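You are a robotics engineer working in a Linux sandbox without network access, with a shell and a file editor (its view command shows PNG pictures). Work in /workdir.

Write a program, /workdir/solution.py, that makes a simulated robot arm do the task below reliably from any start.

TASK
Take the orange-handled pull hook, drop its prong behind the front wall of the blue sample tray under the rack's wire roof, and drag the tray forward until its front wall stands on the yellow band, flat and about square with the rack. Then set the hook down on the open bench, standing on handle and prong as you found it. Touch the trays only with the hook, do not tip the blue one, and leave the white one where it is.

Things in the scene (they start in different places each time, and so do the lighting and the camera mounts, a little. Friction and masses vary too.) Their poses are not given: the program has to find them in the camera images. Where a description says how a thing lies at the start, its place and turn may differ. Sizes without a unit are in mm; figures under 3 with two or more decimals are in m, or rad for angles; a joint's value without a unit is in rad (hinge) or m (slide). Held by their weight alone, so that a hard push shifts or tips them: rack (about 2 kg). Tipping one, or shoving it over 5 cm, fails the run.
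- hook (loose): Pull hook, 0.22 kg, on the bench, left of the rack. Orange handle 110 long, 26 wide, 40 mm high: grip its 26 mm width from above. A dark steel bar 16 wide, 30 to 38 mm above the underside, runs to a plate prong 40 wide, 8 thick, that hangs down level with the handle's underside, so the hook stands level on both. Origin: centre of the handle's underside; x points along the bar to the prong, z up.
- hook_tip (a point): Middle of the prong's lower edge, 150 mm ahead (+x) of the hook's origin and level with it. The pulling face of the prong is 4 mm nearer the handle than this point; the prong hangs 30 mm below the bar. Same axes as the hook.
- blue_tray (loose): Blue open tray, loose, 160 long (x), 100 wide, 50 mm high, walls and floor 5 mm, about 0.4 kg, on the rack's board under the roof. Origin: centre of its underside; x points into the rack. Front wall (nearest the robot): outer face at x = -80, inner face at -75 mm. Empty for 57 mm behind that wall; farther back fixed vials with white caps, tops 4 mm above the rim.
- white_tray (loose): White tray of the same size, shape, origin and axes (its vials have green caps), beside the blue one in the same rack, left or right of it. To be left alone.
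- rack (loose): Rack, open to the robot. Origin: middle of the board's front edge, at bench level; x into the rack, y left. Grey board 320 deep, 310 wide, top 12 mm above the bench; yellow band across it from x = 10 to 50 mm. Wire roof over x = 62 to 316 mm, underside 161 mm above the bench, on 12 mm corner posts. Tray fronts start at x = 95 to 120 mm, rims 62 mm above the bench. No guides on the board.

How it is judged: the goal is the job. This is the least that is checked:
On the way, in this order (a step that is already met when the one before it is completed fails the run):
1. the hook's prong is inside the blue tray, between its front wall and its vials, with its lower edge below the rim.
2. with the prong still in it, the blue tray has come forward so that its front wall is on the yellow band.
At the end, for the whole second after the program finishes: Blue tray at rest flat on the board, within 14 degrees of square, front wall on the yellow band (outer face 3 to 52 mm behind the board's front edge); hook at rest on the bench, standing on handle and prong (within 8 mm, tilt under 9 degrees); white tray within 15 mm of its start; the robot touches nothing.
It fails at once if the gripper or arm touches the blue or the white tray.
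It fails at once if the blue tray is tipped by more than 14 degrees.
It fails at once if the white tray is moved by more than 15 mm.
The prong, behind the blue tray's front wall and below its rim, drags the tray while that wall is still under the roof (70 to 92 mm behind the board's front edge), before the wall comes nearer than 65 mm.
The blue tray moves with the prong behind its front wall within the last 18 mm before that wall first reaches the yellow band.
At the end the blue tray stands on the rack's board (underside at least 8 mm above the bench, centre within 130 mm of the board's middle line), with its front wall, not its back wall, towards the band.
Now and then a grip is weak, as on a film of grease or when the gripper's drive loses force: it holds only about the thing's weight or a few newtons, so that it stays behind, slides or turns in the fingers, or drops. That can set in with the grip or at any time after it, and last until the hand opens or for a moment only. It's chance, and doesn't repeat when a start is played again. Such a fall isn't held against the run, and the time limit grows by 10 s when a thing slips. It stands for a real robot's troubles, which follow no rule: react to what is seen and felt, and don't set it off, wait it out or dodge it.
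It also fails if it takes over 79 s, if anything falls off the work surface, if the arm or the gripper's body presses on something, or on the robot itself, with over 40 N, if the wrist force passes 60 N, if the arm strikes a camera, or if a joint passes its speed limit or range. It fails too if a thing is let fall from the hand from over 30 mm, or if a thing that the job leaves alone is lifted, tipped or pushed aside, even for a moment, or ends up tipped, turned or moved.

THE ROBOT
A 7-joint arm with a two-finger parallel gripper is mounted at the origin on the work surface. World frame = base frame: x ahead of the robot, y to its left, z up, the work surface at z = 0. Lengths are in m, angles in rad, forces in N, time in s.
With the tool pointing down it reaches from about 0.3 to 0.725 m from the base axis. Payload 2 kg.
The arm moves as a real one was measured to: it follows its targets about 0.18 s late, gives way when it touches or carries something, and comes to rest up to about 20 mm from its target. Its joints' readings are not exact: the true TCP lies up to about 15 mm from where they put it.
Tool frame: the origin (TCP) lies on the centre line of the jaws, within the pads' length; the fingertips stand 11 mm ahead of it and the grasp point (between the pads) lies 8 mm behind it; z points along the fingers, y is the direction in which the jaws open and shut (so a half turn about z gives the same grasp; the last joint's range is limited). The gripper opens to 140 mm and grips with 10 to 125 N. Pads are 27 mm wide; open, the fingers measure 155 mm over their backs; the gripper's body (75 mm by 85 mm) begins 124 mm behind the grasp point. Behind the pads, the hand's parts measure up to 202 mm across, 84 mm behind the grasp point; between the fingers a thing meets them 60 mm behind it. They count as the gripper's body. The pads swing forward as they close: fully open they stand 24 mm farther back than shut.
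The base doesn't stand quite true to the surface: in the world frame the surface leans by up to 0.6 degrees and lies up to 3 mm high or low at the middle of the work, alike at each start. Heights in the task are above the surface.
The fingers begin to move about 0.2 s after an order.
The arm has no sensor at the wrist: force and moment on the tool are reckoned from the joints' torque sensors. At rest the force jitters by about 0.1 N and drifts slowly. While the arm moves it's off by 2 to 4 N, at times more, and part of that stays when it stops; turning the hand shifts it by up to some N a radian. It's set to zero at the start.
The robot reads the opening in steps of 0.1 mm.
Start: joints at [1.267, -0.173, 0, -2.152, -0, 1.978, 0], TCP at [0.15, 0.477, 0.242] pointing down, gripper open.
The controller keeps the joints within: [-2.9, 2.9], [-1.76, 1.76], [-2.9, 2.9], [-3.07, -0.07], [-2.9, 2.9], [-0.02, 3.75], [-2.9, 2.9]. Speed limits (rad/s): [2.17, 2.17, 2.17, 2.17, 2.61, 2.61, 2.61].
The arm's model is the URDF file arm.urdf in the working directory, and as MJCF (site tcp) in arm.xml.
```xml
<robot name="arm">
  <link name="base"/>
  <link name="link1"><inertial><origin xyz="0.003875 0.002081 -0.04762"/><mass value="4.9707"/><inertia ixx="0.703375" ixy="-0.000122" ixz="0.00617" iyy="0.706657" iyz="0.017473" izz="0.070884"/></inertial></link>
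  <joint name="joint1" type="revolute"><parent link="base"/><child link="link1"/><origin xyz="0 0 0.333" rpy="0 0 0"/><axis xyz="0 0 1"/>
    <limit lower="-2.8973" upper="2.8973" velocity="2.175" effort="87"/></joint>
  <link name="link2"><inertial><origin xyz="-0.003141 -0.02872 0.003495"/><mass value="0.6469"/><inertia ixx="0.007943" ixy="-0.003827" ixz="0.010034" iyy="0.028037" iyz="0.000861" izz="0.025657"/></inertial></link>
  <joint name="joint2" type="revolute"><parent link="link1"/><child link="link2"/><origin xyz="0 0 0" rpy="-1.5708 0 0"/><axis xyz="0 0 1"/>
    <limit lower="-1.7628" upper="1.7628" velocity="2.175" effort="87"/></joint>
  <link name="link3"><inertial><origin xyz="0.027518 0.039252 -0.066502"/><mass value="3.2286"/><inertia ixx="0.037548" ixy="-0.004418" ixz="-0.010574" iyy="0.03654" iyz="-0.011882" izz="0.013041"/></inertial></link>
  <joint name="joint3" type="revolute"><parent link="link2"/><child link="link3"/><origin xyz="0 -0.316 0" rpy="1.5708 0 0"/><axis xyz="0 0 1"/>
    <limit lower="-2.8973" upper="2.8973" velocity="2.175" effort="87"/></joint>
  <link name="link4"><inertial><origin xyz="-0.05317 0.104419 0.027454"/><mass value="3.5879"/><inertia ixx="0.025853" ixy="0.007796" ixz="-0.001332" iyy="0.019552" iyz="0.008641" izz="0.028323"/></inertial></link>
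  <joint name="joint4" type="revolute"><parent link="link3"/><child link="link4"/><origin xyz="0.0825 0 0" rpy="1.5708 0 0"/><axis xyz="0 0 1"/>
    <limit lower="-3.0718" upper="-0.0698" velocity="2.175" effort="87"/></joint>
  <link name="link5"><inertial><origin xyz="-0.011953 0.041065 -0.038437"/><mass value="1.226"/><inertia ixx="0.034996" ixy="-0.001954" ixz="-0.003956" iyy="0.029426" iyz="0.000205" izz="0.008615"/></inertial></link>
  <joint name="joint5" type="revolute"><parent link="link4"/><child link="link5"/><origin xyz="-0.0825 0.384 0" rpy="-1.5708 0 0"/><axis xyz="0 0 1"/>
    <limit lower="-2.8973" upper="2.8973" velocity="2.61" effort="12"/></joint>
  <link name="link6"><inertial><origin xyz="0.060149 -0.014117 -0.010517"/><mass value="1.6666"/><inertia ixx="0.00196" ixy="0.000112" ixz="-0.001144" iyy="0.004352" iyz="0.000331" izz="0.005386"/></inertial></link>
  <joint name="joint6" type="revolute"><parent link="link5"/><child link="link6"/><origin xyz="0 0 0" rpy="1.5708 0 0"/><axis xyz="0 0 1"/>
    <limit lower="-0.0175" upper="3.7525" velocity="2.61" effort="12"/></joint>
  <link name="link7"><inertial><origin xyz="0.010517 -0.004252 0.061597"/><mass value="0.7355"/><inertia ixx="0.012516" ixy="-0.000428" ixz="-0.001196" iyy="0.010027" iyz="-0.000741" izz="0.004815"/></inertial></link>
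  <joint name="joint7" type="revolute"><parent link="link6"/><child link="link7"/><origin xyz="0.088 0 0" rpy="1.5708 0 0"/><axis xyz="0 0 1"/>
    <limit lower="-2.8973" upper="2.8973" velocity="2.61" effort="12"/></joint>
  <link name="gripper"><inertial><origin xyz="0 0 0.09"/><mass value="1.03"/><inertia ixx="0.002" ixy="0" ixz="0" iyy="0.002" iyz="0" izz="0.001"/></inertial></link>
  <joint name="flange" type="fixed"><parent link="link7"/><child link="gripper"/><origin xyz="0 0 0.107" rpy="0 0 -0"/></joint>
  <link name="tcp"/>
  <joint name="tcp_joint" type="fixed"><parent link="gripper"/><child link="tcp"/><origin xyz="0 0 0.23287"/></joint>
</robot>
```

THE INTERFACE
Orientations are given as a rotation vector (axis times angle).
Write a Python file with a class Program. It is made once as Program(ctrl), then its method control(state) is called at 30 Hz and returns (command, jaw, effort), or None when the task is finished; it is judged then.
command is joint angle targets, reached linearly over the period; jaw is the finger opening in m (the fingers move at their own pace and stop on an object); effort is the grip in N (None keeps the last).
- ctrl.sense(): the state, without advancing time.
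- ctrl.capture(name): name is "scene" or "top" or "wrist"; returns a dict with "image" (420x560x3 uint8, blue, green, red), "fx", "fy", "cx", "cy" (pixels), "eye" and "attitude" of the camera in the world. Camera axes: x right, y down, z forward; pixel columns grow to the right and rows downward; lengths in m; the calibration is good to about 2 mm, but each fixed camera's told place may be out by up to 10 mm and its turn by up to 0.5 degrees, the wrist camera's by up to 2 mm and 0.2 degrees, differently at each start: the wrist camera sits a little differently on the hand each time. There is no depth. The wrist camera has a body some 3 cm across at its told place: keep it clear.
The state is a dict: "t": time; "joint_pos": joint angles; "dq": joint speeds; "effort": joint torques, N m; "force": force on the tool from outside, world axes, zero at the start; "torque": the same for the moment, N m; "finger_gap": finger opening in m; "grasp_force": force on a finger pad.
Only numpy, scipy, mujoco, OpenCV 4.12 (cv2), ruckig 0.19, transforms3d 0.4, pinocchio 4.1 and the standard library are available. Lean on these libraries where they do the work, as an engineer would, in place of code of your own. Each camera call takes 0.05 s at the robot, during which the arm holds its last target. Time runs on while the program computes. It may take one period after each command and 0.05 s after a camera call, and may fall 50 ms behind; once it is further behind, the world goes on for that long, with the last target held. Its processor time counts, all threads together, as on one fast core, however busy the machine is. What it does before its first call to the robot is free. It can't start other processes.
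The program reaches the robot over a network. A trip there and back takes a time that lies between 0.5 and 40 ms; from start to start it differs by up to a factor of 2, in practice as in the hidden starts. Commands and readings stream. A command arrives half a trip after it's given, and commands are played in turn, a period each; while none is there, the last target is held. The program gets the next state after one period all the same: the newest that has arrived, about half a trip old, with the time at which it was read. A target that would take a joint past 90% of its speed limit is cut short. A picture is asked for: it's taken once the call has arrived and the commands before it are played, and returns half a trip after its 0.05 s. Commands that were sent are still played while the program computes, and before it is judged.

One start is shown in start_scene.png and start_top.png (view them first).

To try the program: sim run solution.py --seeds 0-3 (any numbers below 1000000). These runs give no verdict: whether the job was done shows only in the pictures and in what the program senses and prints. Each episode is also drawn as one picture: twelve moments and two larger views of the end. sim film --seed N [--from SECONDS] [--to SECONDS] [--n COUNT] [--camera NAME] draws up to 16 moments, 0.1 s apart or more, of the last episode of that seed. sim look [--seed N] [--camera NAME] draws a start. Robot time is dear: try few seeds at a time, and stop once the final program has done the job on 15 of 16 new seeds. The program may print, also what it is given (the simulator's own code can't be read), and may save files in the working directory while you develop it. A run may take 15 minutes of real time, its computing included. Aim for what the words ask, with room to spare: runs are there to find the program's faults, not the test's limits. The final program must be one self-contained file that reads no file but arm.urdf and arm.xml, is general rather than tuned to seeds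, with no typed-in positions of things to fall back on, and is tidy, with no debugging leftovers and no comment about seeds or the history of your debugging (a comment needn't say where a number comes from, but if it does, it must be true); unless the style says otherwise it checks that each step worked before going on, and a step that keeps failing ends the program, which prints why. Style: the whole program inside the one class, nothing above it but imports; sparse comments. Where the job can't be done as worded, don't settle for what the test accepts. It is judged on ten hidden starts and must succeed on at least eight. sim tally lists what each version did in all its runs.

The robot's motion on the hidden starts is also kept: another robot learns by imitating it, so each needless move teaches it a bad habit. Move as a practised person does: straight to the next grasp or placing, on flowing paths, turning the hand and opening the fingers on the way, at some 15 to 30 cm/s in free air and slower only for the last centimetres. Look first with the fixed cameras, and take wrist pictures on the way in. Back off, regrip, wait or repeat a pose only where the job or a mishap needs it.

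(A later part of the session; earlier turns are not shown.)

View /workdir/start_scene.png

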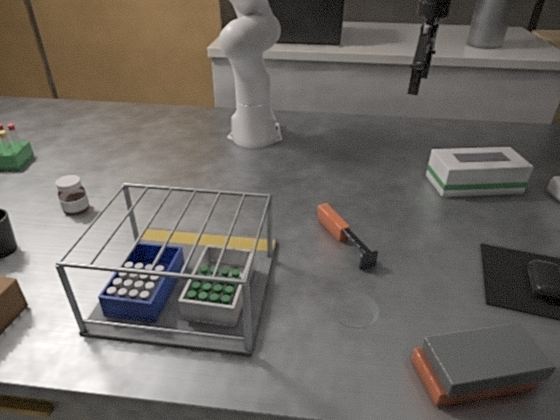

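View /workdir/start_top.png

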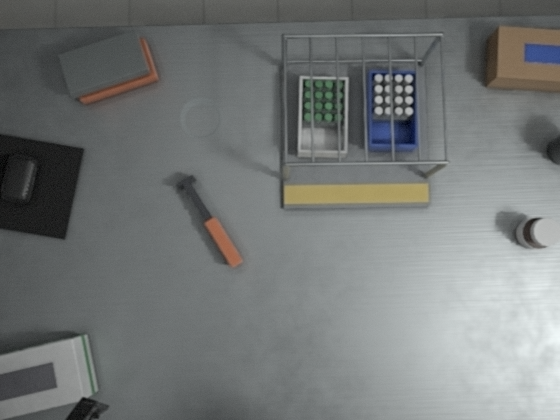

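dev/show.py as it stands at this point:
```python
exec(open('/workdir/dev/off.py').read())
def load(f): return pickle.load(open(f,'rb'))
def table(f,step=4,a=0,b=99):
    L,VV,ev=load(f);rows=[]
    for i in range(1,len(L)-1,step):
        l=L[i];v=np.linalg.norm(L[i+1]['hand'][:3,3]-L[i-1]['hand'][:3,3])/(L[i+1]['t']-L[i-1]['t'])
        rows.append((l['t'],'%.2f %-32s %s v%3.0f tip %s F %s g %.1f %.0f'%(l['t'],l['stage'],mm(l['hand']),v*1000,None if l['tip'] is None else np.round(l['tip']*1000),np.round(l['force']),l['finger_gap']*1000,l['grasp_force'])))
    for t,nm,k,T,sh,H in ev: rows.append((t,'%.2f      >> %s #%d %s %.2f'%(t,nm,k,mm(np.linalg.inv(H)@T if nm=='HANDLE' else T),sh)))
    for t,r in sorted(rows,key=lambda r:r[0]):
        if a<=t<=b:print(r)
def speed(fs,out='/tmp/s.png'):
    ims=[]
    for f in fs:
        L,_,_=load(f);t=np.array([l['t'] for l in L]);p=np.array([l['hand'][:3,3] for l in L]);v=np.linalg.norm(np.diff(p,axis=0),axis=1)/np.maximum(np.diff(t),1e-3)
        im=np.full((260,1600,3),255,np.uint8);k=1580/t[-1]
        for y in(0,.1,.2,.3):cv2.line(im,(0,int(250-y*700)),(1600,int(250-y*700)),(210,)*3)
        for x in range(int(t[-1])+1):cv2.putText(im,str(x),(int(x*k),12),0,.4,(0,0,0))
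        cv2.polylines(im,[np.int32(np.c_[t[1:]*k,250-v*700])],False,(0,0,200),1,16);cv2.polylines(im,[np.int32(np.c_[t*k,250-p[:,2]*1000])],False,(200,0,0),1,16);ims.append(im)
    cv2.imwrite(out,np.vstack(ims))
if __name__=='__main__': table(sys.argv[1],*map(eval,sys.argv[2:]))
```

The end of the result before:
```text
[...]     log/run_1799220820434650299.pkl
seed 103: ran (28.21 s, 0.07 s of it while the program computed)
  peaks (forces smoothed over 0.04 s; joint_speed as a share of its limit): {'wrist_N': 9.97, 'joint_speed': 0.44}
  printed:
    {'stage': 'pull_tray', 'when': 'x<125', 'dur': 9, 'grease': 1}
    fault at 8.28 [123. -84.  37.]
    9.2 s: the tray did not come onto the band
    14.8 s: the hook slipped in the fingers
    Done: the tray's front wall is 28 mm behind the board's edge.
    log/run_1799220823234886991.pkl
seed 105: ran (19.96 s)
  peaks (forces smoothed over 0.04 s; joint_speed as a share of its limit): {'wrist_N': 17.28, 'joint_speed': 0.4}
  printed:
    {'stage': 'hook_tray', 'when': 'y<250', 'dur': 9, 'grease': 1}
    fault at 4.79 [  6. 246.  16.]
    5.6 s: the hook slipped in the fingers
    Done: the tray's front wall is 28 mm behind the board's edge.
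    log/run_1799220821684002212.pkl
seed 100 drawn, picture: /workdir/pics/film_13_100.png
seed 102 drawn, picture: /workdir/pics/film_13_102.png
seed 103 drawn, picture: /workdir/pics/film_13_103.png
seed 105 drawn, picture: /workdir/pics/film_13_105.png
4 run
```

```bash
cd /workdir; python dev/show.py log/run_1799220820434650299.pkl 4 5.5 17; echo; python dev/show.py log/run_1799220823234886991.pkl 5 7.8 19.5;echo; python dev/show.py log/run_1799220822100061280.pkl 6 9 20
```

View /workdir/pics/film_13_103.png

```text
5.53 hook_tray/carry/travel           [412.1 123.1  61.6  -2.   -0.2   0.3] v140 tip [-4. 83. 36.] F [ 1.  0. -2.] g 23.6 71
5.66 hook_tray/carry/travel           [429.1 119.6  75.9  -3.   -0.2   0.2] v202 tip [13. 78. 50.] F [-1.  2. -1.] g 23.6 72
5.79      >> HANDLE #9 [-24.5  -0.2 -23.3  -0.2  -0.9   0. ] 0.96
5.79      >> BAND #9 [537.6  39.3   7.1  -1.4  -0.1  -0.1] 1.00
5.86 hook_tray/carry/travel           [467.9 112.2 100.6  -3.1  -0.3   0.1] v239 tip [54. 67. 73.] F [0. 2. 0.] g 23.6 72
5.99 hook_tray/carry/travel           [491.3 103.8 108.8  -3.   -0.4  -0.1] v153 tip [77. 59. 81.] F [-1. -0. -1.] g 23.6 72
6.12 hook_tray/wait                   [507.8 101.8 110.4  -2.6  -0.1  -0.3] v121 tip [94. 59. 82.] F [ 3. -1. -1.] g 26.4 0
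6.26 settle_hook/wait                 [525.  105.6 113.5  -2.1  -0.1  -0.4] v143 tip None F [1. 1. 1.] g 26.5 0
6.33      >> HANDLE #10 [-24.5  -0.9 -23.2   0.1  -1.9  -0. ] 0.30
6.47 settle_hook/wait                 [552.7 106.8 118.2  -1.7  -0.3  -0.4] v103 tip None F [-0.  1.  0.] g 26.5 0
6.63      >> HANDLE #11 [-75.8  -0.1 -21.3  -0.1 -62.6   0. ] 0.23
6.67 settle_hook/touch_down/wait      [559.9 104.6 113.   -1.7  -0.1  -0.4] v 28 tip None F [ 1.  1. -2.] g 26.5 0
6.80 settle_hook/touch_down/wait      [558.7 106.  111.7  -1.5   0.1  -0.5] v 16 tip None F [ 1.  1. -1.] g 26.5 0
6.93 settle_hook/touch_down/wait      [558.4 107.8 111.8  -1.3   0.1  -0.4] v  7 tip None F [ 1.  0. -0.] g 26.5 0
7.07 settle_hook/touch_down/wait      [557.4 107.5 110.8  -1.3   0.3  -0.4] v 29 tip None F [ 1.  1. -1.] g 26.5 0
7.20 settle_hook/touch_down/wait      [553.6 105.6 106.2  -1.5   0.8  -0.5] v 56 tip None F [ 1. -0.  1.] g 26.5 0
7.33 settle_hook/touch_down/wait      [553.2 105.4  98.2  -1.5   0.5  -0.5] v 69 tip None F [2. 1. 1.] g 26.5 0
7.47 settle_hook/touch_down/wait      [554.6 106.6  88.8  -1.4  -0.2  -0.3] v 70 tip None F [ 2. -1.  1.] g 26.5 0
7.60 settle_hook/touch_down/wait      [554.4 107.2  80.6  -1.3  -0.5  -0.2] v 53 tip None F [ 2. -0.  1.] g 26.5 0
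7.73 settle_hook/touch_down/wait      [554.5 107.2  74.4  -1.3  -0.8  -0.1] v 43 tip None F [1. 0. 1.] g 26.5 0
7.87 settle_hook/touch_down/wait      [555.2 107.2  68.5  -1.3  -1.3  -0. ] v 50 tip None F [1. 0. 2.] g 26.5 0
8.00 let_go/wait                      [557.1 108.1  65.1  -1.3  -2.    0.1] v 25 tip None F [1. 3. 4.] g 26.5 2
8.13 let_go/wait                      [559.2 108.8  64.9  -1.3  -2.5   0.3] v  5 tip None F [-0.  1.  6.] g 26.5 3
8.27 let_go/wait                      [558.7 108.   63.3  -1.3  -2.4   0.3] v 31 tip None F [-0. -0.  1.] g 53.1 0
8.40 let_go/wait                      [557.3 107.5  60.7  -1.4  -2.1   0.2] v  3 tip None F [3. 0. 0.] g 84.1 0
8.53 let_go/wait                      [559.3 108.3  62.7  -1.3  -2.4   0.3] v 49 tip None F [ 1. -0. -1.] g 85.0 0
8.67 let_go/wait                      [561.  108.9  73.6  -1.3  -2.3   0.2] v129 tip None F [-1.  1. -2.] g 85.0 0
8.80 let_go/wait                      [560.8 108.7  95.7  -1.3  -2.    0.2] v184 tip None F [ 1.  1. -1.] g 85.0 0
8.93 let_go/wait                      [560.1 108.5 117.1  -1.3  -2.3   0.2] v114 tip None F [1. 0. 4.] g 85.0 0
9.03      >> HOOK #12 [479.5 114.2   5.6   7.3   0.4   0.7] 0.87
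9.11      >> TRAY #13 [743.4 107.   12.   -2.5   0.    0. ] 0.62
9.21 pick_up/travel/glance            [554.5 107.4 118.9  -1.3  -1.8   0.1] v 41 tip None F [1. 1. 0.] g 85.0 0
9.31      >> HOOK #14 [479.6 114.5   6.3   7.2   0.4   0.7] 0.87
9.41 pick_up/travel                   [551.1 108.8 115.1  -0.8  -1.3   0. ] v 32 tip None F [-1.  0. -1.] g 85.0 0
9.54 pick_up/travel                   [545.2 113.3 113.2   1.5  -1.   -0. ] v 92 tip None F [2. 2. 1.] g 85.0 0
9.68 pick_up/travel                   [529.  116.1 110.2   4.5  -0.2   0. ] v159 tip None F [-0.  3.  1.] g 85.0 0
9.85      >> HOOK #15 [479.1 115.5   9.9   7.2   0.5   0.7] 0.86
9.88 pick_up/travel                   [499.2 111.8  93.7   6.9   1.4   0.2] v148 tip None F [-1.  2.  1.] g 85.0 0
10.02 pick_up/travel                   [493.9 110.8  80.5   7.3   1.2   0.2] v 86 tip None F [-2.  1.  0.] g 85.0 0
10.15 pick_up/travel                   [498.  113.6  69.1   7.3   0.5   0.4] v101 tip None F [ 1.  1. -0.] g 85.0 0
10.28 pick_up/wait                     [499.2 116.   55.7   7.3   0.7   0.5] v101 tip None F [-0.  1.  1.] g 85.0 0
10.42 pick_up/wait                     [498.9 116.2  43.8   7.3   0.9   0.5] v 74 tip None F [ 1.  2. -1.] g 85.0 0
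10.55 pick_up/wait                     [500.6 115.9  36.2   7.2   0.8   0.5] v 43 tip None F [1. 1. 1.] g 85.0 0
10.68 pick_up/wait                     [502.3 116.1  32.9   7.1   0.6   0.5] v 12 tip None F [-0.  1.  0.] g 85.0 0
10.82 pick_up/wait                     [502.4 116.9  32.8   7.2   0.6   0.6] v  8 tip None F [ 1.  1. -1.] g 75.1 0
10.95 pick_up/wait                     [502.2 117.7  32.8   7.2   0.6   0.6] v  3 tip None F [0. 1. 0.] g 41.8 0
11.12      >> HANDLE #16 [-22.4  -0.6 -24.3  -0.   -1.6   0. ] 0.98
11.15 hook_tray/lift/travel            [503.  118.1  33.2   7.1   0.5   0.6] v  2 tip [90. 96.  5.] F [0. 2. 4.] g 23.5 71
11.28 hook_tray/lift/travel            [503.  118.1  33.2   7.1   0.5   0.6] v  1 tip [90. 96.  5.] F [0. 2. 4.] g 23.5 71
11.42 hook_tray/lift/travel            [503.2 118.2  33.4   7.2   0.5   0.6] v  3 tip [90. 97.  5.] F [-0.  1.  1.] g 23.5 70
11.55 hook_tray/lift/travel/glance     [503.6 118.4  33.8   7.2   0.4   0.6] v 12 tip [90. 97.  6.] F [-1.  1. -4.] g 23.5 70
11.65      >> HANDLE #17 [-22.3  -0.7 -24.4  -0.   -2.    0. ] 1.00
11.65      >> BAND #17 [535.8  39.3   8.7  -1.3  -0.1  -0.1] 1.00
11.75 hook_tray/carry/travel           [507.1 120.6  48.5   7.3   0.3   0.7] v156 tip [96. 99. 19.] F [-0.  2. -2.] g 23.5 70
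11.88 hook_tray/carry/travel           [511.7 121.8  71.4   7.4  -0.1   0.7] v187 tip [100. 101.  43.] F [ 2.  1. -4.] g 23.5 70
12.02 hook_tray/carry/travel           [509.9 121.3  94.5   7.4  -0.    0.8] v148 tip [ 99. 100.  66.] F [ 1.  2. -2.] g 23.5 70
12.19      >> HANDLE #18 [-22.3  -0.8 -24.1  -0.1  -1.9   0. ] 1.00
12.19      >> BAND #18 [536.3  37.6   8.9  -1.5  -0.1  -0.1] 0.91
12.22 hook_tray/wait                   [507.6 115.6 109.5   6.    0.6   0.7] v 48 tip [96. 93. 79.] F [-1.  1. -1.] g 23.5 70
12.36 settle_hook/wait                 [515.9 112.2 111.8   4.3   0.8   0.6] v125 tip None F [-2. -1. -3.] g 23.5 70
12.43      >> HANDLE #19 [-19.4  -0.4 -27.3  -0.1  -6.6   0. ] 1.00
12.56 settle_hook/wait                 [544.6 113.2 118.    1.3   0.8   0.5] v138 tip None F [ 1.  1. -1.] g 23.5 70
12.72      >> HANDLE #20 [-19.5  -0.6 -27.   -0.   -6.4   0. ] 1.00
12.76 settle_hook/touch_down/wait      [556.4 115.  113.5   0.8   1.    0.4] v 36 tip None F [ 0.  1. -2.] g 23.5 70
12.89 settle_hook/touch_down/wait      [554.6 114.2 111.    0.5   1.5   0.3] v  7 tip None F [-1.  1. -2.] g 23.5 70
13.03 settle_hook/touch_down/wait      [554.7 113.9 111.3   0.5   1.5   0.3] v  4 tip None F [ 0.  1. -2.] g 23.5 70
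13.16 settle_hook/touch_down/wait      [554.1 113.9 111.5   0.5   1.4   0.2] v 13 tip None F [-0.  1. -1.] g 23.5 70
13.29 settle_hook/touch_down/wait      [553.9 114.1 108.2   0.5   0.7   0.1] v 48 tip None F [ 0.  1. -1.] g 23.5 70
13.43 settle_hook/touch_down/wait      [553.9 114.   99.1   0.4  -0.6   0.1] v 84 tip None F [ 1.  1. -1.] g 23.5 70
13.56 settle_hook/touch_down/wait      [551.7 112.8  87.8   0.4  -1.6   0. ] v 81 tip None F [-0.  2. -2.] g 23.5 70
13.69 settle_hook/touch_down/wait      [550.6 111.9  79.2   0.4  -2.6  -0.1] v 51 tip None F [ 0.  0. -3.] g 23.5 70
13.82 settle_hook/touch_down/wait      [551.5 112.   73.5   0.3  -3.9  -0.1] v 41 tip None F [ 0.  2. -2.] g 23.5 70
13.96 settle_hook/touch_down/wait      [551.9 112.   67.3   0.3  -5.1  -0. ] v 54 tip None F [-0.  1. -1.] g 23.5 70
14.09 settle_hook/touch_down/wait      [550.6 111.2  59.6   0.3  -6.2  -0.1] v 60 tip None F [ 0.  1. -3.] g 23.5 70
14.22 settle_hook/touch_down/wait      [549.1 110.4  52.5   0.3  -7.4  -0.1] v 48 tip None F [-0.  1. -1.] g 23.5 70
14.36 settle_hook/touch_down/wait      [548.6 110.1  47.4   0.3  -8.4  -0.1] v 28 tip None F [-0. -1. -3.] g 23.5 70
14.49 let_go/wait                      [549.5 110.7  45.8   0.3  -9.2  -0. ] v 24 tip None F [-0.  2.  3.] g 23.5 71
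14.62 let_go/wait                      [551.8 111.9  47.1   0.3  -9.6   0.1] v  9 tip None F [ 1.  0. -2.] g 23.5 70
14.76 let_go/wait                      [553.1 112.2  47.6   0.3  -9.9   0.2] v  9 tip None F [ 0. -0.  2.] g 50.0 0
14.89 let_go/wait                      [553.3 112.2  47.7   0.3  -9.9   0.1] v  1 tip None F [ 1. -0.  1.] g 82.9 0
15.03 let_go/wait                      [554.1 112.6  49.3   0.3 -10.1   0.2] v 38 tip None F [-0.  1. -2.] g 85.0 0
15.16 let_go/wait                      [558.1 113.9  58.6   0.3 -10.8   0.3] v107 tip None F [ 1.  1. -1.] g 85.0 0
15.29 let_go/wait                      [558.7 113.4  77.4   0.2 -10.7   0.2] v178 tip None F [ 0.  0. -1.] g 85.0 0
15.43 let_go/wait                      [557.6 111.5 103.6   0.1 -10.6  -0.1] v198 tip None F [ 1.  0. -1.] g 85.0 0
15.56 let_go/wait                      [556.3 110.1 124.5  -0.  -10.9  -0.2] v 97 tip None F [-1.  0.  2.] g 85.0 0
15.67      >> HOOK #21 [530.4 113.   17.4   1.5   7.    2.8] 0.80
15.67      >> HOOK #21 [538.1 111.9  13.9   0.4 -16.    0.3] 0.81
15.67      >> HOOK #21 [526.4 139.4  57.3   2.2  11.1  88.2] 0.37
15.67      >> HOOK #21 [523.8  78.1  65.   -4.6  14.1 -91.7] 0.30
15.80      >> TRAY #22 [744.1 103.8  12.   -2.1   0.    0. ] 0.53
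15.80      >> TRAY #22 [744.  103.8  12.   -2.2   0.    0. ] 0.56
15.94      >> HOOK #23 [538.7 112.3  12.8   0.7 -16.2   0.2] 0.85
15.94      >> HOOK #23 [538.7 112.3  12.7   0.7 -16.2   0.1] 0.84
15.97 pick_up/travel                   [549.3 108.6 118.5   0.   -9.8  -0.4] v 14 tip None F [1. 2. 0.] g 85.0 0
16.11 pick_up/travel                   [550.  109.2 118.7   0.1 -10.   -0.4] v 30 tip None F [2. 2. 0.] g 85.0 0
16.24 pick_up/travel                   [554.  112.6 115.5   0.3 -11.6   0.1] v 72 tip None F [1. 1. 2.] g 85.0 0
16.38 pick_up/travel                   [548.8 111.8  99.2   0.5 -13.5   0.2] v185 tip None F [1. 1. 2.] g 85.0 0
16.44      >> HOOK #24 [537.9 113.5  16.5   0.8 -16.3   0.3] 0.65
16.44      >> HOOK #24 [537.8 113.5  16.8   0.8 -16.3   0.6] 0.65
16.57 pick_up/wait                     [533.9 109.2  72.    0.6 -15.   -0. ] v 63 tip None F [ 0. -1. -2.] g 85.0 0
16.71 pick_up/wait                     [541.6 112.4  69.7   0.7 -16.4   0.4] v 75 tip None F [1. 0. 1.] g 85.0 0
16.84 pick_up/wait                     [549.1 113.9  65.1   0.8 -16.7   0.4] v 76 tip None F [-1. -1.  1.] g 85.0 0
16.98 pick_up/wait                     [551.  114.1  52.7   0.8 -16.2   0.3] v107 tip None F [0. 1. 1.] g 85.0 0

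7.82      >> HANDLE #13 [-25.3   1.1 -21.9   0.   -1.   -0. ] 0.96
7.82      >> BAND #13 [497.8 -46.7   1.9   6.2  -0.2  -0.2] 1.00
7.92 pull_tray/carry/travel           [ 528.2 -121.3   79.1    6.2    1.6   -0. ] v 72 tip [146. -77.  53.] F [-1. -2. -2.] g 23.5 71
8.08 pull_tray/carry/travel           [ 526.8 -122.7   70.6    6.2    1.3   -0.1] v 49 tip [145. -78.  46.] F [-1. -1. -1.] g 23.5 71
8.25 pull_tray/carry/travel/glance    [ 517.  -127.5   65.5    6.1    1.4   -0.1] v 99 tip [135. -82.  40.] F [-1. -1. -3.] g 23.5 71
8.36      >> HANDLE #14 [-25.3   1.  -22.    0.   -1.1  -0. ] 1.00
8.36      >> BAND #14 [496.9 -45.3   4.3   6.3  -0.3  -0.2] 1.00
8.49 pull_tray/carry/travel           [ 489.7 -130.    65.9    6.     1.2   -0.2] v122 tip [108. -83.  39.] F [-0. -2. -3.] g 23.5 71
8.66 pull_tray/carry/travel           [ 468.8 -128.9   69.2    6.1    1.1   -0.2] v129 tip [ 87. -80.  43.] F [-1. -1. -2.] g 26.5 0
8.82 pull_tray/wait                   [ 449.1 -129.9   71.9    6.2    1.    -0.1] v114 tip [ 68. -78.  46.] F [-0.  0. -1.] g 26.5 0
8.99 pull_tray/wait                   [ 432.  -130.9   71.5    6.2    1.    -0.1] v 88 tip [ 51. -77.  45.] F [-2. -2.  1.] g 26.5 0
9.16 settle_hook/wait                 [ 420.9 -129.9   70.9    6.3    1.    -0. ] v 31 tip None F [-2. -0. -2.] g 26.5 0
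9.22      >> TRAY #15 [660.9 -87.3  12.    2.7   0.    0. ] 0.57
9.39 settle_hook/wait                 [ 418.9 -129.5   72.2    6.3    0.9   -0.1] v  7 tip None F [-2.  1. -2.] g 26.5 0
9.53      >> HANDLE #16 [-25.2   1.  -22.    0.   -1.1  -0. ] 0.00
9.63 settle_hook/touch_down/wait      [ 418.7 -131.5   72.3    6.2    0.8   -0.1] v  5 tip None F [-3.  0. -3.] g 26.5 0
9.80 settle_hook/touch_down/wait      [ 418.6 -131.6   71.8    6.2    0.7   -0.1] v 15 tip None F [-3. -1.  0.] g 26.5 0
9.97 settle_hook/touch_down/wait      [ 416.3 -131.8   67.7    6.3    0.5   -0.2] v 37 tip None F [-2. -1. -0.] g 26.5 0
10.13 settle_hook/touch_down/wait      [ 415.9 -132.7   60.8    6.3   -0.3   -0.3] v 49 tip None F [-1. -1.  1.] g 26.5 0
10.30 settle_hook/touch_down/wait      [ 417.1 -132.3   51.6    6.3   -1.3   -0.1] v 62 tip None F [-1. -0.  0.] g 26.5 0
10.47 settle_hook/touch_down/wait      [ 417.2 -132.    41.1    6.3   -2.1   -0.1] v 59 tip None F [-0. -2.  1.] g 26.5 0
10.63 settle_hook/touch_down/wait      [ 417.2 -131.9   33.3    6.4   -2.9   -0. ] v 30 tip None F [-4. -2.  0.] g 26.5 0
10.80 let_go/wait                      [ 418.8 -132.1   31.8    6.4   -3.3   -0.1] v 10 tip None F [-4. -1. -1.] g 26.5 0
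10.97 let_go/wait                      [ 419.7 -132.3   32.1    6.4   -3.5   -0.2] v  4 tip None F [-2. -2. -0.] g 44.7 0
11.13 let_go/wait                      [ 419.7 -132.7   32.1    6.4   -3.5   -0.2] v  3 tip None F [-3. -1. -0.] g 84.1 0
11.30 let_go/wait                      [ 421.6 -133.6   34.1    6.3   -3.7   -0.3] v 56 tip None F [-2. -1.  0.] g 85.0 0
11.47 let_go/wait                      [ 426.1 -134.8   48.5    6.4   -4.1   -0.4] v140 tip None F [-1. -3. -3.] g 85.0 0
11.63 let_go/wait                      [ 425.4 -133.3   80.2    6.4   -3.8    0. ] v221 tip None F [ 1. -2. -2.] g 85.0 0
11.80 let_go/wait                      [ 425.  -132.   112.8    6.6   -4.6   -0.1] v137 tip None F [-2. -3.  2.] g 85.0 0
11.97      >> HOOK #17 [ 451.2 -129.7   14.     7.     2.3    0.1] 0.86
12.04      >> TRAY #18 [660.8 -86.9  12.    3.1   0.    0. ] 0.59
12.11 pick_up/travel                   [ 418.2 -129.5  115.5    6.6   -3.9    0.2] v 44 tip None F [-1. -1. -1.] g 85.0 0
12.28      >> HOOK #19 [ 451.4 -129.5   14.6    7.     2.3    0.1] 0.87
12.34 pick_up/travel                   [ 420.1 -127.4  113.3    7.    -3.6    0.3] v 66 tip None F [-3. -2. -0.] g 85.0 0
12.51 pick_up/travel                   [ 432.8 -124.6  120.4    7.4   -2.5    0. ] v130 tip None F [-3.  0. -2.] g 85.0 0
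12.65      >> HOOK #20 [ 448.1 -131.    15.6    6.7    2.3    0.1] 0.86
12.75 pick_up/travel                   [ 475.8 -126.   122.6    7.    -0.1   -0.1] v185 tip None F [ 1. -0.  0.] g 85.0 0
12.92 pick_up/travel                   [ 479.6 -123.6   93.2    7.2    2.7    1. ] v216 tip None F [-0. -3. -4.] g 85.0 0
13.08 pick_up/travel/glance            [ 473.9 -124.4   70.2    7.1    3.9    1.3] v 69 tip None F [-0.  0. -1.] g 85.0 0
13.18      >> HOOK #21 [ 445.  -131.6   19.2    7.5    2.2    0.2] 0.82
13.18      >> HOOK #21 [ 445.  -131.5   19.     7.5    2.2    0.2] 0.83
13.32 pick_up/wait                     [ 476.6 -128.7   63.2    6.8    2.4    0.6] v 43 tip None F [-1. -2.  1.] g 85.0 0
13.48 pick_up/wait                     [ 471.4 -125.7   52.6    7.     2.5    0.7] v 93 tip None F [ 0. -2.  1.] g 85.0 0
13.65 pick_up/wait                     [ 469.9 -125.6   39.2    7.1    2.5    0.6] v 51 tip None F [-0. -2. -2.] g 85.0 0
13.82 pick_up/wait                     [ 470.3 -127.7   37.1    7.     2.4    0.5] v 10 tip None F [-1. -2.  0.] g 75.1 0
13.98 pick_up/wait                     [ 471.  -127.4   37.5    7.1    2.4    0.5] v  6 tip None F [-2. -1. -2.] g 33.5 0
14.12      >> HANDLE #22 [-20.    1.2 -23.   -0.  -10.9   0. ] 0.98
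14.22 hook_tray/carry/travel           [ 471.5 -127.1   37.8    7.2    2.4    0.4] v  1 tip [ 93. -76.  33.] F [-2. -2. -3.] g 23.9 69
14.39 hook_tray/carry/travel           [ 471.5 -127.3   37.8    7.4    2.4    0.3] v  2 tip [ 93. -76.  33.] F [-3. -2. -2.] g 23.9 69
14.56 hook_tray/wait                   [ 472.4 -125.3   39.9    8.     2.8    0. ] v 41 tip [ 94. -72.  34.] F [-1. -2. -3.] g 23.9 69
14.76      >> HANDLE #23 [-18.    1.4 -23.   -0.2 -15.7   0. ] 0.98
14.79 settle_hook/wait                 [ 478.2 -122.4   57.1    7.3    6.5   -0.1] v105 tip None F [-2. -0. -4.] g 23.9 69
14.96 settle_hook/wait                 [ 491.5 -123.8   66.7    6.7    7.7   -0.3] v 60 tip None F [ 0. -3. -3.] g 23.9 69
15.07      >> HANDLE #24 [-18.8   1.2 -22.9  -0.  -14.1   0. ] 0.98
15.20 settle_hook/touch_down/wait      [ 488.9 -126.7   59.8    6.5    9.    -0. ] v 27 tip None F [-2. -1. -5.] g 23.9 69
15.37 settle_hook/touch_down/wait      [ 488.8 -126.6   59.5    6.5    9.    -0. ] v  9 tip None F [-3. -2. -5.] g 23.9 69
15.53 settle_hook/touch_down/wait      [ 489.6 -127.5   61.4    6.4    8.7   -0.2] v 16 tip None F [-2. -2. -3.] g 23.9 69
15.70 settle_hook/touch_down/wait      [ 491.1 -129.5   59.4    6.2    6.9   -0.7] v 29 tip None F [ 2. -2. -1.] g 23.9 69
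15.87 settle_hook/touch_down/wait      [ 488.3 -128.1   54.2    6.1    4.8   -0.8] v 40 tip None F [-1.  1. -3.] g 23.9 69
16.03 settle_hook/touch_down/wait      [ 486.2 -126.4   51.7    6.2    2.7   -0.4] v  4 tip None F [-1. -1. -3.] g 23.9 69
16.20 settle_hook/touch_down/wait      [ 487.4 -127.3   51.3    6.3    0.3   -0.4] v 11 tip None F [ 0. -2. -2.] g 23.9 69
16.37 settle_hook/touch_down/wait      [ 487.4 -126.5   48.3    6.3   -1.8   -0.3] v 29 tip None F [-2. -2. -2.] g 23.9 69
16.53 settle_hook/touch_down/wait      [ 486.6 -125.2   44.9    6.4   -3.9   -0.1] v 12 tip None F [-3. -1.  6.] g 23.9 70
16.70 let_go/wait                      [ 487.4 -125.5   48.     6.4   -6.2   -0.1] v  9 tip None F [-4. -1.  7.] g 23.9 70
16.87 let_go/wait                      [ 486.9 -125.5   50.1    6.5   -8.2   -0.1] v 13 tip None F [-3. -2.  8.] g 23.9 70
17.03 let_go/wait                      [ 485.2 -125.4   47.8    6.5   -8.3   -0.2] v 46 tip None F [-2. -3. -0.] g 50.4 0
17.20 let_go/wait                      [ 484.2 -124.7   44.     6.6   -7.9   -0.1] v 38 tip None F [-2. -1. -1.] g 84.9 0
17.37 let_go/wait                      [ 490.7 -125.9   53.2    6.8   -7.5   -0.2] v 95 tip None F [-2. -1. -2.] g 85.0 0
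17.53 let_go/wait                      [ 493.9 -126.3   75.     6.6   -6.5   -0.1] v167 tip None F [-2. -2. -1.] g 85.0 0
17.70 let_go/wait                      [ 493.7 -124.6  103.4    6.7   -7.    -0. ] v154 tip None F [ 0. -1. -1.] g 85.0 0
17.90      >> HOOK #25 [ 460.6 -129.    20.     8.    10.2    2.2] 0.70
17.90      >> HOOK #25 [ 468.2 -129.2   16.8    7.3  -13.6    0.2] 0.83
17.90      >> HOOK #25 [ 456.5 -103.1   58.9    8.7   11.1   91.2] 0.41
17.90      >> HOOK #25 [ 463.5 -159.2   62.7    8.3   14.9  -88.3] 0.40
18.04      >> TRAY #26 [661.1 -87.3  12.    2.9   0.    0. ] 0.58
18.07 pick_up/travel/glance            [ 485.5 -123.   115.8    6.7   -6.5    0.1] v 24 tip None F [ 1. -0. -2.] g 85.0 0
18.18      >> HOOK #27 [ 468.8 -128.8   15.6    7.2  -13.6    0.2] 0.87
18.31 pick_up/travel                   [ 484.2 -123.3  114.     6.6   -6.3    0.2] v 12 tip None F [-1. -3. -1.] g 85.0 0
18.48 pick_up/travel                   [ 486.8 -128.2  110.4    6.3   -7.7   -0.3] v 64 tip None F [-0. -2.  1.] g 85.0 0
18.68      >> HOOK #28 [ 469.4 -127.4   11.8    7.2  -13.4    0.2] 0.80
18.68      >> HOOK #28 [ 469.4 -127.5   11.8    7.1  -13.4   -0. ] 0.80
18.72 pick_up/travel                   [ 475.9 -125.    82.3    7.1  -11.5    0.5] v161 tip None F [-1. -3. -2.] g 85.0 0
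18.88 pick_up/wait                     [ 470.5 -125.6   71.4    7.4  -12.8    0.1] v 59 tip None F [-1. -1.  0.] g 85.0 0
19.05 pick_up/wait                     [ 480.8 -127.9   70.     7.3  -14.2   -0.2] v 71 tip None F [-2. -2.  2.] g 85.0 0
19.22 pick_up/wait                     [ 484.2 -124.4   52.4    7.3  -13.6    0.1] v138 tip None F [-2. -1.  1.] g 85.0 0
19.38 pick_up/wait                     [ 482.4 -124.6   32.9    7.   -12.6    0.3] v 68 tip None F [-1. -2. -4.] g 85.0 0

9.14 put_back/carry/travel            [399.8 -56.5  72.3  -5.    0.2  -0.2] v  9 tip [ 36. -74.  47.] F [-2.  1. -1.] g 23.6 72
9.34 put_back/carry/travel            [408.8 -57.4  78.6  -5.   -0.6  -0.2] v 93 tip [ 45. -74.  55.] F [-2.  3. -2.] g 23.6 72
9.49      >> HANDLE #16 [-24.8  -0.1 -18.8  -0.1  -1.4   0. ] 0.98
9.62 put_back/carry/travel            [408.7 -58.1  99.   -5.    0.3  -0.2] v 78 tip [ 45. -75.  73.] F [-1.  1. -1.] g 23.6 72
9.82 put_back/carry/travel            [394.5 -55.7 106.3  -4.9  -0.   -0.3] v121 tip [ 31. -73.  81.] F [-2.  2.  2.] g 26.5 0
10.03 let_go/wait                      [361.9 -45.7  92.8  -4.2   0.7  -0.4] v220 tip None F [-1.  1.  3.] g 0.0 0
10.22 let_go/wait                      [346.8 -42.4  73.8  -4.4   0.6  -0.4] v 17 tip None F [-5.  3. -1.] g 16.1 0
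10.43 let_go/wait                      [359.2 -41.7  85.   -4.5  -0.7  -0.5] v124 tip None F [-2.  2.  2.] g 66.1 0
10.62 let_go/wait                      [364.9 -45.  109.3  -5.1  -0.3  -0.2] v117 tip None F [-1.  4.  0.] g 85.0 0
10.82 pick_up/travel                   [377.8 -49.5 123.4  -5.6  -1.4   0. ] v 17 tip None F [-2.  2.  2.] g 85.0 0
10.90      >> HOOK #17 [374.3 -53.5  24.   -5.9   2.6   0.2] 0.72
10.90      >> HOOK #17 [382.  -54.2  22.   -6.7 -17.3  -0.1] 0.79
10.90      >> HOOK #17 [375.5 -25.6  57.6  -4.9   6.1  89.3] 0.33
10.90      >> HOOK #17 [369.6 -81.4  59.3  -6.    6.2 -90.1] 0.41
11.03      >> TRAY #18 [586.2 -85.6  12.   -5.9   0.    0. ] 0.45
11.03      >> TRAY #18 [586.3 -85.6  12.   -5.8   0.    0. ] 0.43
11.03      >> TRAY #18 [586.2 -85.6  12.   -5.8   0.    0. ] 0.45
11.03      >> TRAY #18 [586.3 -85.6  12.   -5.9   0.    0. ] 0.42
11.03      >> TRAY #18 [586.  -85.5  12.   -5.8   0.    0. ] 0.46
11.18      >> HOOK #19 [381.7 -54.1  21.9  -6.6 -17.3  -0.1] 0.88
11.32 pick_up/travel                   [377.1 -49.4 115.9  -5.2  -0.2   0.1] v  7 tip None F [-1.  2.  1.] g 85.0 0
11.52 pick_up/travel                   [384.1 -50.8 116.6  -5.2  -2.2  -0. ] v 57 tip None F [-2.  3.  2.] g 85.0 0
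11.72      >> HOOK #20 [381.6 -53.7  22.7  -6.4 -17.5  -0.1] 0.75
11.72      >> HOOK #20 [381.5 -53.5  22.7  -6.3 -17.4   0.2] 0.77
11.79 pick_up/travel                   [385.  -53.7 102.2  -5.8  -9.9  -0.2] v 75 tip None F [-3.  2.  1.] g 85.0 0
11.99 pick_up/travel                   [396.2 -55.3 108.6  -6.  -16.8  -0.3] v187 tip None F [-4.  1. -1.] g 85.0 0
12.19 pick_up/wait                     [419.7 -59.1 122.4  -6.5 -21.6  -0.2] v 68 tip None F [-1.  2.  2.] g 85.0 0
12.39 pick_up/wait                     [424.2 -61.2 104.   -6.7 -21.6  -0. ] v158 tip None F [-0.  2.  2.] g 85.0 0
12.59 pick_up/wait                     [421.3 -59.9  73.7  -6.4 -19.9  -0. ] v108 tip None F [-2.  3.  0.] g 85.0 0
12.79 pick_up/wait                     [424.9 -60.5  66.9  -6.5 -19.6   0.1] v 50 tip None F [-3.  2. -0.] g 77.1 0
12.99 pick_up/wait                     [429.9 -61.2  71.3  -6.5 -20.2   0.1] v 14 tip None F [-3.  2.  0.] g 27.2 0
13.11      >> HANDLE #21 [-24.4   0.4 -27.5  -0.1  -0.2   0. ] 0.63
13.28 put_back/lift/travel             [430.1 -61.3  71.8  -6.5 -20.3   0.1] v  0 tip [ 69. -79.  82.] F [-3.  2.  2.] g 22.3 69
13.47 put_back/lift/travel             [428.8 -60.9  71.4  -6.5 -20.    0.2] v 32 tip [ 67. -79.  82.] F [0. 2. 6.] g 22.3 69
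13.65      >> HANDLE #22 [-24.4   0.6 -30.3  -0.3   0.1   0. ] 0.63
13.75 put_back/lift/travel             [400.3 -52.3  65.9  -6.1 -13.2   0.7] v 90 tip [ 39. -71.  61.] F [-1.  2. -3.] g 22.3 69
13.95 put_back/lift/travel             [394.8 -51.1  74.   -6.   -9.    0.9] v117 tip [ 34. -70.  60.] F [-3.  2. -3.] g 22.3 69
14.19      >> HANDLE #23 [-24.5   0.6 -30.4  -0.3   0.6  -0. ] 0.63
14.22 put_back/carry/travel            [407.6 -54.1 106.7  -6.1  -5.    0.6] v 95 tip [ 46. -73.  84.] F [-3.  1. -2.] g 22.3 69
14.43 put_back/carry/travel            [403.8 -53.8 113.9  -5.9  -1.8   0.6] v 78 tip [ 41. -72.  84.] F [-1.  1.  0.] g 22.3 69
14.62 put_back/carry/travel            [388.1 -53.  108.8  -5.4   0.2   0.3] v 89 tip [ 24. -72.  74.] F [-1.  1.  1.] g 22.3 69
14.78      >> HANDLE #24 [-24.2   0.8 -31.4  -0.3   0.1   0. ] 0.63
14.91 settle_hook/wait                 [349.3 -41.4  83.4  -4.5   1.6  -0.1] v156 tip None F [-4.  1. -3.] g 22.3 69
15.08      >> HANDLE #25 [-25.3   0.4 -29.6  -0.1   2.3   0. ] 0.66
15.18 settle_hook/touch_down/wait      [349.4 -39.5  77.1  -4.8   0.1  -0.2] v 31 tip None F [-0.  1. -2.] g 22.3 69
15.38 settle_hook/touch_down/wait      [352.  -39.6  78.8  -4.8  -0.2  -0.2] v  3 tip None F [-3.  2. -2.] g 22.3 69
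15.58 settle_hook/touch_down/wait      [349.6 -39.   75.9  -4.8   0.3  -0. ] v 39 tip None F [-2.  1.  1.] g 22.3 69
15.78 settle_hook/touch_down/wait      [349.5 -39.2  65.3  -4.8   0.2  -0. ] v 67 tip None F [-0.  1. -0.] g 22.3 69
15.98 settle_hook/touch_down/wait      [350.2 -39.2  52.   -4.8   0.2  -0. ] v 60 tip None F [-2.  1. -2.] g 22.3 69
16.18 settle_hook/touch_down/wait      [351.3 -39.3  41.7  -4.8   0.2   0. ] v 48 tip None F [-1.  2. -1.] g 22.3 69
16.38 settle_hook/touch_down/wait      [354.8 -39.7  35.   -4.8  -0.3   0. ] v 30 tip None F [-3.  3.  6.] g 22.3 69
16.58 let_go/wait                      [356.9 -39.9  35.1  -4.8  -0.6   0. ] v  0 tip None F [-2.  2.  7.] g 22.3 69
16.78 let_go/wait                      [353.5 -39.6  31.3  -4.8  -0.1   0. ] v 49 tip None F [-3.  3.  3.] g 55.0 0
16.98 let_go/wait                      [351.1 -39.4  27.4  -4.8   0.4   0. ] v 15 tip None F [-2.  3.  2.] g 85.0 0
17.18 let_go/wait                      [359.1 -40.3  37.   -4.8  -0.6  -0. ] v100 tip None F [-3.  2. -1.] g 85.0 0
17.38 let_go/wait                      [357.7 -40.3  68.7  -4.8   0.1   0. ] v212 tip None F [-1. -0.  0.] g 85.0 0
17.58 let_go/wait                      [357.4 -40.3 110.3  -4.9  -0.8  -0. ] v159 tip None F [-3.  2.  1.] g 85.0 0
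17.77      >> HOOK #26 [296.5 -35.6   5.3  -5.8  -1.3   0.4] 0.90
17.83      >> TRAY #27 [585.9 -85.4  12.   -6.    0.    0. ] 0.51
17.83      >> TRAY #27 [586.1 -85.5  12.   -6.    0.    0. ] 0.49
17.83      >> TRAY #27 [586.1 -85.5  12.   -5.9   0.    0. ] 0.49
17.83      >> TRAY #27 [585.9 -85.5  12.   -5.9   0.    0. ] 0.48
17.83      >> TRAY #27 [586.  -85.5  12.   -6.    0.    0. ] 0.48
```

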